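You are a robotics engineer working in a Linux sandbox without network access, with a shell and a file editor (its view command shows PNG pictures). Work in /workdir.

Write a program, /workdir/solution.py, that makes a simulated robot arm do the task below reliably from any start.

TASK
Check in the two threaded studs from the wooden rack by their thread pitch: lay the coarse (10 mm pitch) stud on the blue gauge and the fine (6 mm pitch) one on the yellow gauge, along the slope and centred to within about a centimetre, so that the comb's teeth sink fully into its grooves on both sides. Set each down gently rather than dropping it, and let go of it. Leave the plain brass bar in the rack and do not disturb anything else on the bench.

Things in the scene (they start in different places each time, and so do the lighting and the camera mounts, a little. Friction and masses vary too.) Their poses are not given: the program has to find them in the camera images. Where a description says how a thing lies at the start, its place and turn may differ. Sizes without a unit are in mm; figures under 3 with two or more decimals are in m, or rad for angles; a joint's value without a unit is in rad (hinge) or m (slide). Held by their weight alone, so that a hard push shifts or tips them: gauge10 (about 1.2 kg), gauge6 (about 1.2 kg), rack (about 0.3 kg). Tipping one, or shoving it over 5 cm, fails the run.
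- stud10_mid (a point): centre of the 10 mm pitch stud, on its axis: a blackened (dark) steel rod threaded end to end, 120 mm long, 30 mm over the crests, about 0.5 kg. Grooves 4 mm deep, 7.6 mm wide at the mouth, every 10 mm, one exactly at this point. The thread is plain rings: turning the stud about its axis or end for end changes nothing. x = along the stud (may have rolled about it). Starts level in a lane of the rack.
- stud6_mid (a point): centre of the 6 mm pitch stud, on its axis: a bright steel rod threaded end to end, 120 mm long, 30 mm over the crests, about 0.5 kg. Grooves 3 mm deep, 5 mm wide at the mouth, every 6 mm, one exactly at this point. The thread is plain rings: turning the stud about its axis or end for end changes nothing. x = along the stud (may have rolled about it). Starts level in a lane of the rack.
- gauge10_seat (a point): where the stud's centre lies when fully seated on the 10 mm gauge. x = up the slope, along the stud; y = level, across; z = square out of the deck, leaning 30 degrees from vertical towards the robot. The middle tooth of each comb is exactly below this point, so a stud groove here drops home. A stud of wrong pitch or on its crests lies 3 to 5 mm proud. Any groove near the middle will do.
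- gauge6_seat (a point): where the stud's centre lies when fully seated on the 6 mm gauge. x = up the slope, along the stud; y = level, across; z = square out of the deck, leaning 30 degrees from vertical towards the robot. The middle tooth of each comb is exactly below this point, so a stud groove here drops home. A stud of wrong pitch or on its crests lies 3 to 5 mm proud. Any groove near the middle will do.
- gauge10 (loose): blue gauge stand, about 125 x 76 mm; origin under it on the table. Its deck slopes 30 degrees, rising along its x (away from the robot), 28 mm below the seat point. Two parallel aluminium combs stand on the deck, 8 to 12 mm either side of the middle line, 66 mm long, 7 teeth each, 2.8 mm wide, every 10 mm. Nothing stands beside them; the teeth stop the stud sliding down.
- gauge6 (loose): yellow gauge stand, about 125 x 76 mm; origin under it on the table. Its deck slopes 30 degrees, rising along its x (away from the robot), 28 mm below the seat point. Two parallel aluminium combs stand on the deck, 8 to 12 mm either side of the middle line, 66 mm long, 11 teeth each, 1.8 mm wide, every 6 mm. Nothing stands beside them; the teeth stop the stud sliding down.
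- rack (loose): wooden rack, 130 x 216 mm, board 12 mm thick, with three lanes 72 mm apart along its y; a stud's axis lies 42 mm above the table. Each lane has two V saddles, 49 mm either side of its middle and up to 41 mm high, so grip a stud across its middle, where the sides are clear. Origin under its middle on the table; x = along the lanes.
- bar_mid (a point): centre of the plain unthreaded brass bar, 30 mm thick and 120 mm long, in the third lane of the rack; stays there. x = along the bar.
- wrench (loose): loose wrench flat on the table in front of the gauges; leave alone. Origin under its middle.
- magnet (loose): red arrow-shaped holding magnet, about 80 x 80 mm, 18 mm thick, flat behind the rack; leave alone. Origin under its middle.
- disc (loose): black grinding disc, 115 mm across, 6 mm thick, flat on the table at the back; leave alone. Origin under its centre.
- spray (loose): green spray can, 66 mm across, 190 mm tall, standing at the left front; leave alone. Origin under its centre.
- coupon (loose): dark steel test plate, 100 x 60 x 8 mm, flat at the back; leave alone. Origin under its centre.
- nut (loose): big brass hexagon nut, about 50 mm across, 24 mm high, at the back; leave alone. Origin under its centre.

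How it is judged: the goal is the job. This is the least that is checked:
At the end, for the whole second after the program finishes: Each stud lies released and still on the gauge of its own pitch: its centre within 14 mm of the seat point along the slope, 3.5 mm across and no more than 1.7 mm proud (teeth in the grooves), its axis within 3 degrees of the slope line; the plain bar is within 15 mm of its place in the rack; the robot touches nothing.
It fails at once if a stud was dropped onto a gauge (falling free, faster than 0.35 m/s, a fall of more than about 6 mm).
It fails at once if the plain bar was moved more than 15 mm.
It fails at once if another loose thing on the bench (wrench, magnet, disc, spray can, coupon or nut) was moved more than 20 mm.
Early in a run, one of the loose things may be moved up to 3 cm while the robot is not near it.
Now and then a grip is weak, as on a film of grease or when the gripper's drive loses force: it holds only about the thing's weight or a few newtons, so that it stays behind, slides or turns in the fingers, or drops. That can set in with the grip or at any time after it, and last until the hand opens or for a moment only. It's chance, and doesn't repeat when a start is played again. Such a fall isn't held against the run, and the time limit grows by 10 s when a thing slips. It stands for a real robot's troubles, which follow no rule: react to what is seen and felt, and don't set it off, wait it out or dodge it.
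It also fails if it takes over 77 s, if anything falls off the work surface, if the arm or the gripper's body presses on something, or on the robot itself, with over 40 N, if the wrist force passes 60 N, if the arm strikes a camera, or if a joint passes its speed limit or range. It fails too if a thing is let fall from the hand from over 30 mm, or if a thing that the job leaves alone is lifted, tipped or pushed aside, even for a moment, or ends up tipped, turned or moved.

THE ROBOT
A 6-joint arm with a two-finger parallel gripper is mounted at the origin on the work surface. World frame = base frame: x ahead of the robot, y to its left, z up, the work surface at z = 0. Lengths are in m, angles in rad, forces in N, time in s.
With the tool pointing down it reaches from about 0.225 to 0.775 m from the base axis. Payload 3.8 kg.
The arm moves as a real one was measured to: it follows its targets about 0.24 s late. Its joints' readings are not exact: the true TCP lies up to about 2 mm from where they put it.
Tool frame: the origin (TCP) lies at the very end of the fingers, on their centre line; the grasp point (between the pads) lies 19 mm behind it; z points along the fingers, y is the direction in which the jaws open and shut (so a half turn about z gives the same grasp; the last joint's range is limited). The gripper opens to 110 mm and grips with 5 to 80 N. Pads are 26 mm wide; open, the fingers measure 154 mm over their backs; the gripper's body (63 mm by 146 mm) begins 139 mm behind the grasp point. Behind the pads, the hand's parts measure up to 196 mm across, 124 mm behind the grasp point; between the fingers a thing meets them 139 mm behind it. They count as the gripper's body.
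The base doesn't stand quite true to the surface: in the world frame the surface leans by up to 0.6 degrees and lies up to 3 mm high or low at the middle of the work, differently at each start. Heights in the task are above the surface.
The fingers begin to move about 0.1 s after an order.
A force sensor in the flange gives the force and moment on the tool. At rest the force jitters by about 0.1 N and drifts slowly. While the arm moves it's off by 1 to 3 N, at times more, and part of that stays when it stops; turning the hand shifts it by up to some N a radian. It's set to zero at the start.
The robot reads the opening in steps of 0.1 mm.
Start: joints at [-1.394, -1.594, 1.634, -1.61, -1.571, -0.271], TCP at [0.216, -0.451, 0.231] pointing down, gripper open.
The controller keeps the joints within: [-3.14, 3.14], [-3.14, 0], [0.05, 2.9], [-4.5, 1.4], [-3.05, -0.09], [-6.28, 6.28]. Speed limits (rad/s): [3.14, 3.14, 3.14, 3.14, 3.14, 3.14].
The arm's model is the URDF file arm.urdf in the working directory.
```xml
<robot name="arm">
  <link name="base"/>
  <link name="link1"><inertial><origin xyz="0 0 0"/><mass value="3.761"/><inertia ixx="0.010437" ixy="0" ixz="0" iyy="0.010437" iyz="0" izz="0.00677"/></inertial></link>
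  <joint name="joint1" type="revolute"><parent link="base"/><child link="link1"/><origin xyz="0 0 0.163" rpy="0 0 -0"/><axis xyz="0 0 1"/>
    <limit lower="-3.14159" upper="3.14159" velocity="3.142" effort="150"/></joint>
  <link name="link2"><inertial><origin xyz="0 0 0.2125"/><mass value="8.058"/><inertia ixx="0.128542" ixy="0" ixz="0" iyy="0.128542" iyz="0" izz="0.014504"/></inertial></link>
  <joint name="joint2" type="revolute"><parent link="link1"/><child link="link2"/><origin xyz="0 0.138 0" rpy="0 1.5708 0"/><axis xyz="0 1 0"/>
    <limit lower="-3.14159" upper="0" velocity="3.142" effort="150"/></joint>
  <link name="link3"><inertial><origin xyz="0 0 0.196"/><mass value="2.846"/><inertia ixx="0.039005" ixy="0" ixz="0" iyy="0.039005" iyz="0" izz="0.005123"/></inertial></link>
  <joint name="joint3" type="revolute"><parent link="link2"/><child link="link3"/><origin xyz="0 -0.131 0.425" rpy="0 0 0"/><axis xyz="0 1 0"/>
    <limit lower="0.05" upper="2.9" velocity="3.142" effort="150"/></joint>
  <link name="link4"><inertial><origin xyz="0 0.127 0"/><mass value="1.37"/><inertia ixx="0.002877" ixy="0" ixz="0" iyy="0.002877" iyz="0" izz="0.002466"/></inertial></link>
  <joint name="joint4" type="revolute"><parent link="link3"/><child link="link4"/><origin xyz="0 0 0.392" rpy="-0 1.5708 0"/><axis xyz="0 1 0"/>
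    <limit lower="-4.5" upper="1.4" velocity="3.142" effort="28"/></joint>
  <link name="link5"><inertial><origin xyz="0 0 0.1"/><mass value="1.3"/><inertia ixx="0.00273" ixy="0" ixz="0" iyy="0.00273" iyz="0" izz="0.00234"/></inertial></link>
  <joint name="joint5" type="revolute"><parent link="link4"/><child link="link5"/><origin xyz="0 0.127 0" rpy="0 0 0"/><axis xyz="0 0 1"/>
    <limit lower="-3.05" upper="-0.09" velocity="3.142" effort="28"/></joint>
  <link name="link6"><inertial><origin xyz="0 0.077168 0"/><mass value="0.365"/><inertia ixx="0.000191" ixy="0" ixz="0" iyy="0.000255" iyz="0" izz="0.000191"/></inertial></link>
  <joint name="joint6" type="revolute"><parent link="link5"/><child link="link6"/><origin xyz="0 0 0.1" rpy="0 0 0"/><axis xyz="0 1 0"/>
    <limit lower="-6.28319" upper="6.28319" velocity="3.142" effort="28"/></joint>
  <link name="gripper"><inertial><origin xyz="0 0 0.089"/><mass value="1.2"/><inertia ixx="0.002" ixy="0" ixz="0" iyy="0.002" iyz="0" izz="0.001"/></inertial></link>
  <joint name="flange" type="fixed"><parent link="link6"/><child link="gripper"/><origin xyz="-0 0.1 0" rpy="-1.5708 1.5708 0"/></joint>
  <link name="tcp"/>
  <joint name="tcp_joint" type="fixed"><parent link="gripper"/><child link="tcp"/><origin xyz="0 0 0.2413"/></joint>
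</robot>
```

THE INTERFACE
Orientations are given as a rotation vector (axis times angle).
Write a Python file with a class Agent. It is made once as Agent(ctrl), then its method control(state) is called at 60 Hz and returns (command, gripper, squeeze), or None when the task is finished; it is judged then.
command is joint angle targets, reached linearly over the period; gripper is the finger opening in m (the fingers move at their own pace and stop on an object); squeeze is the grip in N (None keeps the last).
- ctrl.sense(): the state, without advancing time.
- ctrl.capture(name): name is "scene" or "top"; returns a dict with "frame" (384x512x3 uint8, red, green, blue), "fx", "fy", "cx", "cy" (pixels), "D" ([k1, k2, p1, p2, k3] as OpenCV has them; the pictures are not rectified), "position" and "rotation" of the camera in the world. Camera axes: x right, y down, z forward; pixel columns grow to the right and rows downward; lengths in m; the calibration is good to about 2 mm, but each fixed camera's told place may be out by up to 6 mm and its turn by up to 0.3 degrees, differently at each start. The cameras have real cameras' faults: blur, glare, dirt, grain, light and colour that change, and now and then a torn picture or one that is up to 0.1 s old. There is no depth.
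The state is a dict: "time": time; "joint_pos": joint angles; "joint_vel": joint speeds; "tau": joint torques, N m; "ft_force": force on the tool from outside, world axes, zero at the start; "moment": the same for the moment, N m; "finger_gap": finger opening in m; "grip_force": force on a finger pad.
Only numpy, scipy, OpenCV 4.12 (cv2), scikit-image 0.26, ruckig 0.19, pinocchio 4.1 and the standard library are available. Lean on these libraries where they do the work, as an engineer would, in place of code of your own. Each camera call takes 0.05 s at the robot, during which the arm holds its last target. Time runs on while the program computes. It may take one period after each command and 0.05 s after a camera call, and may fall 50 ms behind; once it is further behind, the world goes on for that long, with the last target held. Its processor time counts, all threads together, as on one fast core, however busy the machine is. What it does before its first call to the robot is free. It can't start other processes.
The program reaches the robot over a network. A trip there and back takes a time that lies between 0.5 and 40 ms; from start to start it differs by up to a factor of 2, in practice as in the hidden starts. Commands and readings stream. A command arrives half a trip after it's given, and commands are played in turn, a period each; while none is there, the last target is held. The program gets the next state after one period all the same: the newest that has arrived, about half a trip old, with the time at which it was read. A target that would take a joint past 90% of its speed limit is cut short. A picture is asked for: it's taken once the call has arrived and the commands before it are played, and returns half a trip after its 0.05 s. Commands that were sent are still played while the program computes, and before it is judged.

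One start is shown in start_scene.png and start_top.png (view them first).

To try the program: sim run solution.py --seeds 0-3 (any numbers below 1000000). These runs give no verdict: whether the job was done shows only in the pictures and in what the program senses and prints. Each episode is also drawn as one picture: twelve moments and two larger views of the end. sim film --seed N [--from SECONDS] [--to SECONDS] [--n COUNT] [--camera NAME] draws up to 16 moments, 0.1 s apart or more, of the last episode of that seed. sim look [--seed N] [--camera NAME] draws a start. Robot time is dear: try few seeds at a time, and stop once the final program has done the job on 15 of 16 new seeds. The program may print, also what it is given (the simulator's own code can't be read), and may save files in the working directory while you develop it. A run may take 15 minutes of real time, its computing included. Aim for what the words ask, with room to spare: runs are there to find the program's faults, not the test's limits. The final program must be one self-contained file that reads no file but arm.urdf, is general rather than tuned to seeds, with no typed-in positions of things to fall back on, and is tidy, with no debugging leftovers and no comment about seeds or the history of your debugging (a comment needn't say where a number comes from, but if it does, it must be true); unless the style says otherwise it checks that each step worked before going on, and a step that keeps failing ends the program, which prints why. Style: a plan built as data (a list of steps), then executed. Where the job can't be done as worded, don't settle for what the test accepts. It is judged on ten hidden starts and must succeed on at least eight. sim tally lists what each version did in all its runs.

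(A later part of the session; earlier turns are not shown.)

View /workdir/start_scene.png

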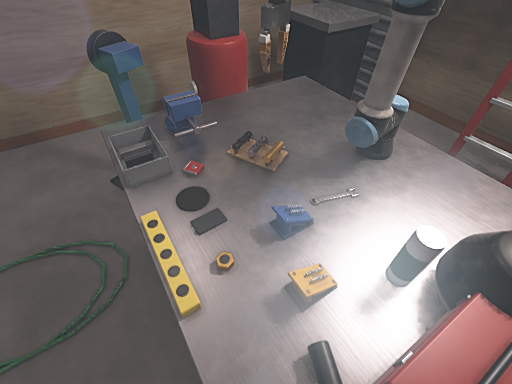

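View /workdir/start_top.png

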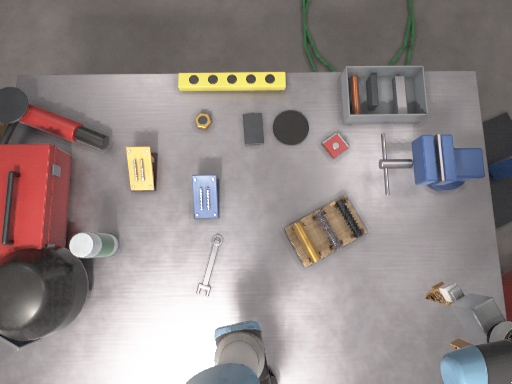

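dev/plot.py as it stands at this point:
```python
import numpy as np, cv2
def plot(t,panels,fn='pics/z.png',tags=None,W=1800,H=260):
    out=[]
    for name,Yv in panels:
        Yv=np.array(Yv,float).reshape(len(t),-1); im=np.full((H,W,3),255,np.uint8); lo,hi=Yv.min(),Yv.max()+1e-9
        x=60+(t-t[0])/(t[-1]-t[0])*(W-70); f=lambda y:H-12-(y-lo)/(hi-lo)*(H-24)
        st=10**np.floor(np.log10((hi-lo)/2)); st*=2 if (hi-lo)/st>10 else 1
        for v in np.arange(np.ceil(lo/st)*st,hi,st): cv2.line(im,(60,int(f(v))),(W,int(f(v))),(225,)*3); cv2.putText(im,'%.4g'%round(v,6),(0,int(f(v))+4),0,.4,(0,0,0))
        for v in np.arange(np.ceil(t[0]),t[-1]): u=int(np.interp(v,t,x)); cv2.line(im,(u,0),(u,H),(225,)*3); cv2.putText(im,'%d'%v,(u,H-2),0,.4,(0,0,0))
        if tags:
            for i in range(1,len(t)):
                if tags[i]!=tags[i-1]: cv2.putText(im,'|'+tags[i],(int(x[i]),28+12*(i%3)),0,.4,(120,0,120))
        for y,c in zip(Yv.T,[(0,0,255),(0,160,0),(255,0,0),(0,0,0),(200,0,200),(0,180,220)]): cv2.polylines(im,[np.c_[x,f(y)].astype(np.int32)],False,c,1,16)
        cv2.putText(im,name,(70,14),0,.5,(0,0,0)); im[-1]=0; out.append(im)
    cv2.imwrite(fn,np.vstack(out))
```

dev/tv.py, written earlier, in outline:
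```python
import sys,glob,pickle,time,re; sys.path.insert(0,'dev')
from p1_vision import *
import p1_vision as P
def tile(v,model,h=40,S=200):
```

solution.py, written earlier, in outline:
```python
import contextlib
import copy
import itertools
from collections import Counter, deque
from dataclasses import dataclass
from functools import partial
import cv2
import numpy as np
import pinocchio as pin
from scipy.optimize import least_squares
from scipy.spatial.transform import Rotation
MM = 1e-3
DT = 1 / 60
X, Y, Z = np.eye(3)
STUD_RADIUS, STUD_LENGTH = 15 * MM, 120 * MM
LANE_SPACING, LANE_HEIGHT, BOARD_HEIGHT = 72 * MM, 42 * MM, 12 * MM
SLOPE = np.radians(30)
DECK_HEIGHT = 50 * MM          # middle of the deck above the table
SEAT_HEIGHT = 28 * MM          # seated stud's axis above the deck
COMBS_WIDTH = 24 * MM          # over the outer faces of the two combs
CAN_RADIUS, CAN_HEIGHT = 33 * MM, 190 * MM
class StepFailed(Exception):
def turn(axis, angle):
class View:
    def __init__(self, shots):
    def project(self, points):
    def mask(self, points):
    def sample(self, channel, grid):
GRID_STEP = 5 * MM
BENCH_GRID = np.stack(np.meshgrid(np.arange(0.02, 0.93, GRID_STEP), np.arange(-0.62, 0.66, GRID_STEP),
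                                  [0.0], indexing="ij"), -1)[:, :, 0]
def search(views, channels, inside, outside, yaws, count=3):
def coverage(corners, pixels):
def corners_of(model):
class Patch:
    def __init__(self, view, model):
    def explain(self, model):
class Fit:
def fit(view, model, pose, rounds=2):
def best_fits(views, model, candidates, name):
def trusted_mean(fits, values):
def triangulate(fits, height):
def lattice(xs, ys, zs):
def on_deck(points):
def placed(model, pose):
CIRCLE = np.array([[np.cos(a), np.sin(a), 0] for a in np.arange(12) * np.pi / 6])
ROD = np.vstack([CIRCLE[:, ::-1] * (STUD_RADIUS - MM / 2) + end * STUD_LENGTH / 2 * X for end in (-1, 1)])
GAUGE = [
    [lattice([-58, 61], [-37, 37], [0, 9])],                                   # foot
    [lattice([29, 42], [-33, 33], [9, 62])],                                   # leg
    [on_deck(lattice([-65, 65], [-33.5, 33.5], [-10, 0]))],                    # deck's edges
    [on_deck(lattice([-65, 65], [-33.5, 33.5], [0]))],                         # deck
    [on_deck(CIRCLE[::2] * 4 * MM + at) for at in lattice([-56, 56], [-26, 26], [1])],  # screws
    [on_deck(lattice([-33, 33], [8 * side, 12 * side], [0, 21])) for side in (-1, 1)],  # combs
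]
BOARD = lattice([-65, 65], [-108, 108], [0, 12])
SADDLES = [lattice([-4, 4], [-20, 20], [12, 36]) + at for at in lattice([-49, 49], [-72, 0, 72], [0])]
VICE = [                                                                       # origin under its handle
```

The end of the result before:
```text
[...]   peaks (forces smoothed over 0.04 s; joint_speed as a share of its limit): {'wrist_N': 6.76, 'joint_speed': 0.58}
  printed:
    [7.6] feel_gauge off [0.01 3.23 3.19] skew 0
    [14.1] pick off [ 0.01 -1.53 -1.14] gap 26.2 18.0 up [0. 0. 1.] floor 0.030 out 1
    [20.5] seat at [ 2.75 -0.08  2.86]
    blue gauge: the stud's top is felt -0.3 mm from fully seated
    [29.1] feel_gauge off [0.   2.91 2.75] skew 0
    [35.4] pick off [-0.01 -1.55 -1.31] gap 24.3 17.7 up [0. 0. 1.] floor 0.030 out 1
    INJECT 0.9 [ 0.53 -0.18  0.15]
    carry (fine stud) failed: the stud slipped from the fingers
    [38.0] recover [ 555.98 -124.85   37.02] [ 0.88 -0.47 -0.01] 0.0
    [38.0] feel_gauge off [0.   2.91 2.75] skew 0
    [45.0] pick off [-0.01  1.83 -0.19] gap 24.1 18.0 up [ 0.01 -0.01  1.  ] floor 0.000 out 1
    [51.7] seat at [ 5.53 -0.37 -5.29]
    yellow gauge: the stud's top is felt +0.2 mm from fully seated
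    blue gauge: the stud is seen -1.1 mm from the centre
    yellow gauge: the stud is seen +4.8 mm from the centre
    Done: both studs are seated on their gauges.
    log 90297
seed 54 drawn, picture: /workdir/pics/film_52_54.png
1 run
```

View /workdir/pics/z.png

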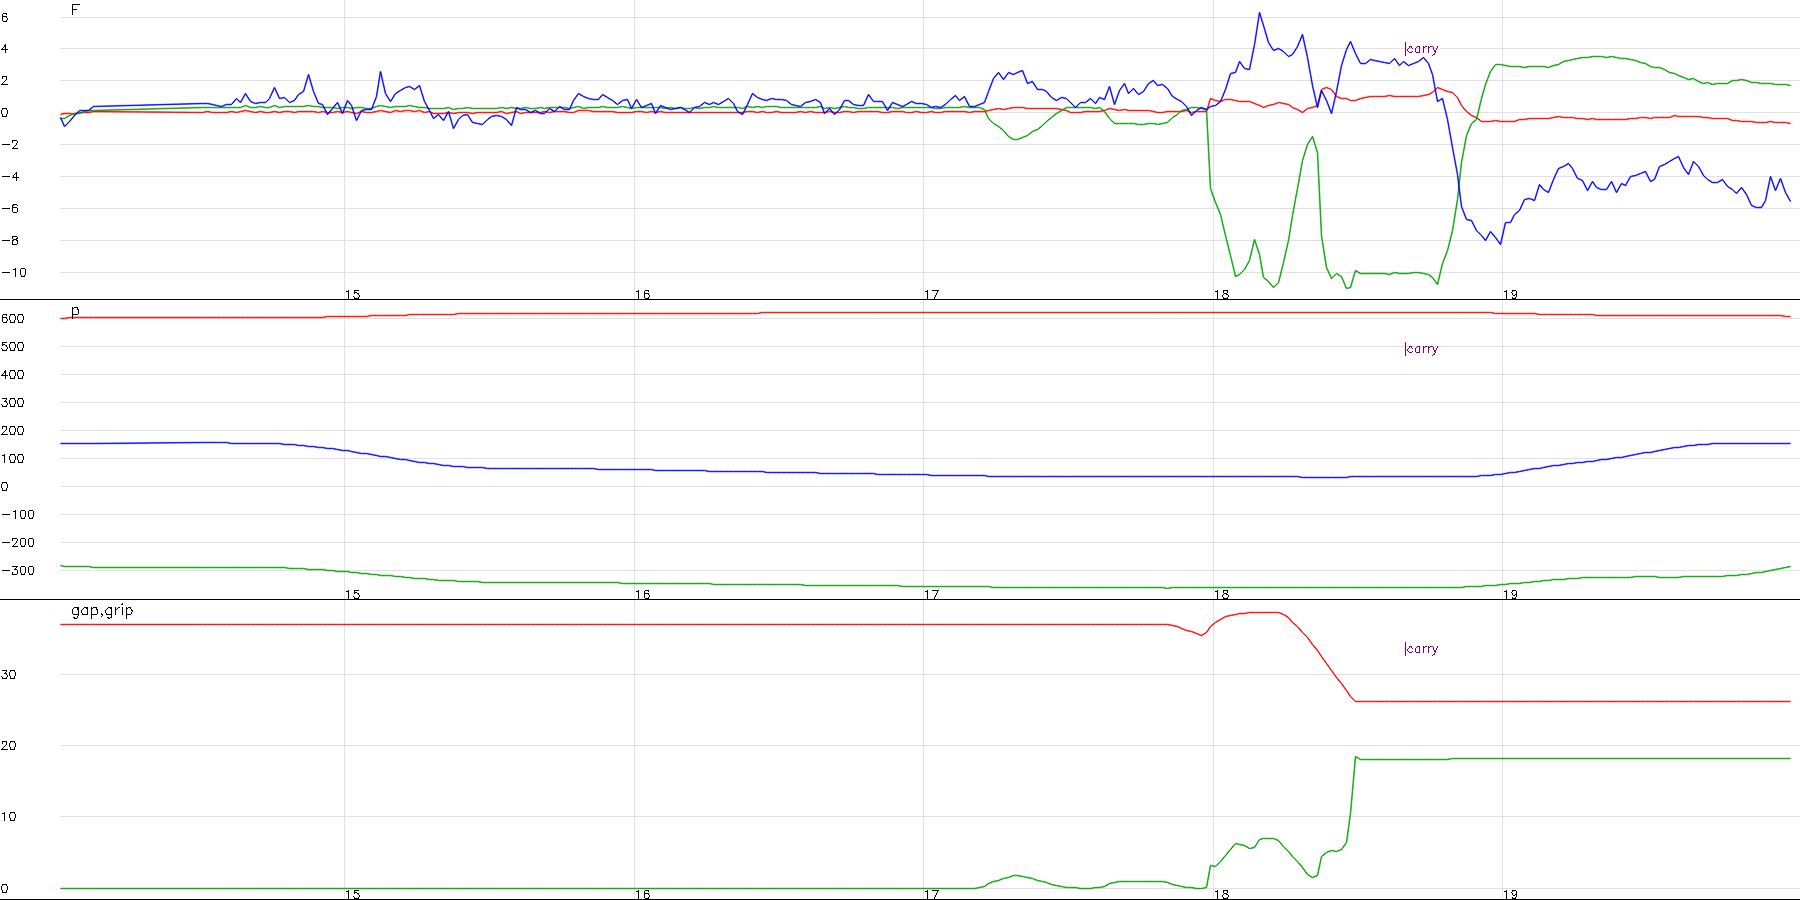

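```bash
cd /workdir; python3 - <<'E'
import pickle,sys; sys.path.insert(0,'dev')
from plot import *
I=[]
for k,n in ((90297,0),(91438,2),(89172,2),(87827,0),(90891,1),(90297,1)):
    L=pickle.load(open(f'data/L{k}.log','rb'))[0]
    i=[j for j in range(1,len(L)) if L[j]['tag']=='seat'!=L[j-1]['tag']][n]; e=i
    while L[e]['tag']!='inspect': e+=1
    S=L[i-190:e]; g=lambda k:np.array([l[k] for l in S]); R=S[-1]['R']
    plot(g('time'),[(f'{k} F',((g('F')-g('F')[240:250].mean(0))@R).clip(-3,10)),('p',((g('p')-S[-1]['p'])@R*1e3).clip(-3,14)),('gap,grip',np.c_[g('finger_gap')*1e3,g('grip_force')].clip(0,30))],W=640,H=240); I.append(cv2.imread('pics/z.png'))
cv2.imwrite('pics/z.png',np.vstack([np.hstack(I[:3]),np.hstack(I[3:])]))
E
cat > dev/st.py <<'E'
import pickle,sys,glob,time; sys.path[:0]=['.','dev']
from solution import *
from tv import tile
def un(d): v=View.__new__(View); v.__dict__=d; return v
R=[]
for fn in sorted(glob.glob('data/Y*.st'))[1::2]:
    V,E,lane=pickle.load(open(fn,'rb')); V=[un(v) for v in V]; E=[[un(v) for v in e] for e in E]; t=time.process_time()
    m,a=find_stray_stud(V,E,lane); print(fn,m,a[:,0],time.process_time()-t); T=[]
    for v,o in zip(V,zip(*E)):
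        T.append(tile(v,[[ROD@a.T+m]],40,360)); w=copy.copy(v); w.image=np.dstack([new_steel(v,o,lane)*255]*3); T.append(tile(w,[[ROD@a.T+m]],40,360))
    R.append(np.hstack(T))
cv2.imwrite('pics/v.png',np.vstack(R)[:,:,::-1])
E
python3 dev/st.py
```

View /workdir/pics/z.png

View /workdir/pics/v.png

```text
data/Y88093_57.st [0.55192304 0.07173234 0.01173766] [ 0.93388608 -0.35752955 -0.00542376] 0.1532868570000001
data/Y90297_38.st [ 0.55597614 -0.1248467   0.03701521] [ 0.88329587 -0.46863264 -0.0131091 ] 0.12754964699999993
Traceback (most recent call last):
  File "<stdin>", line 6, in <module>
IndexError: list index out of range
```

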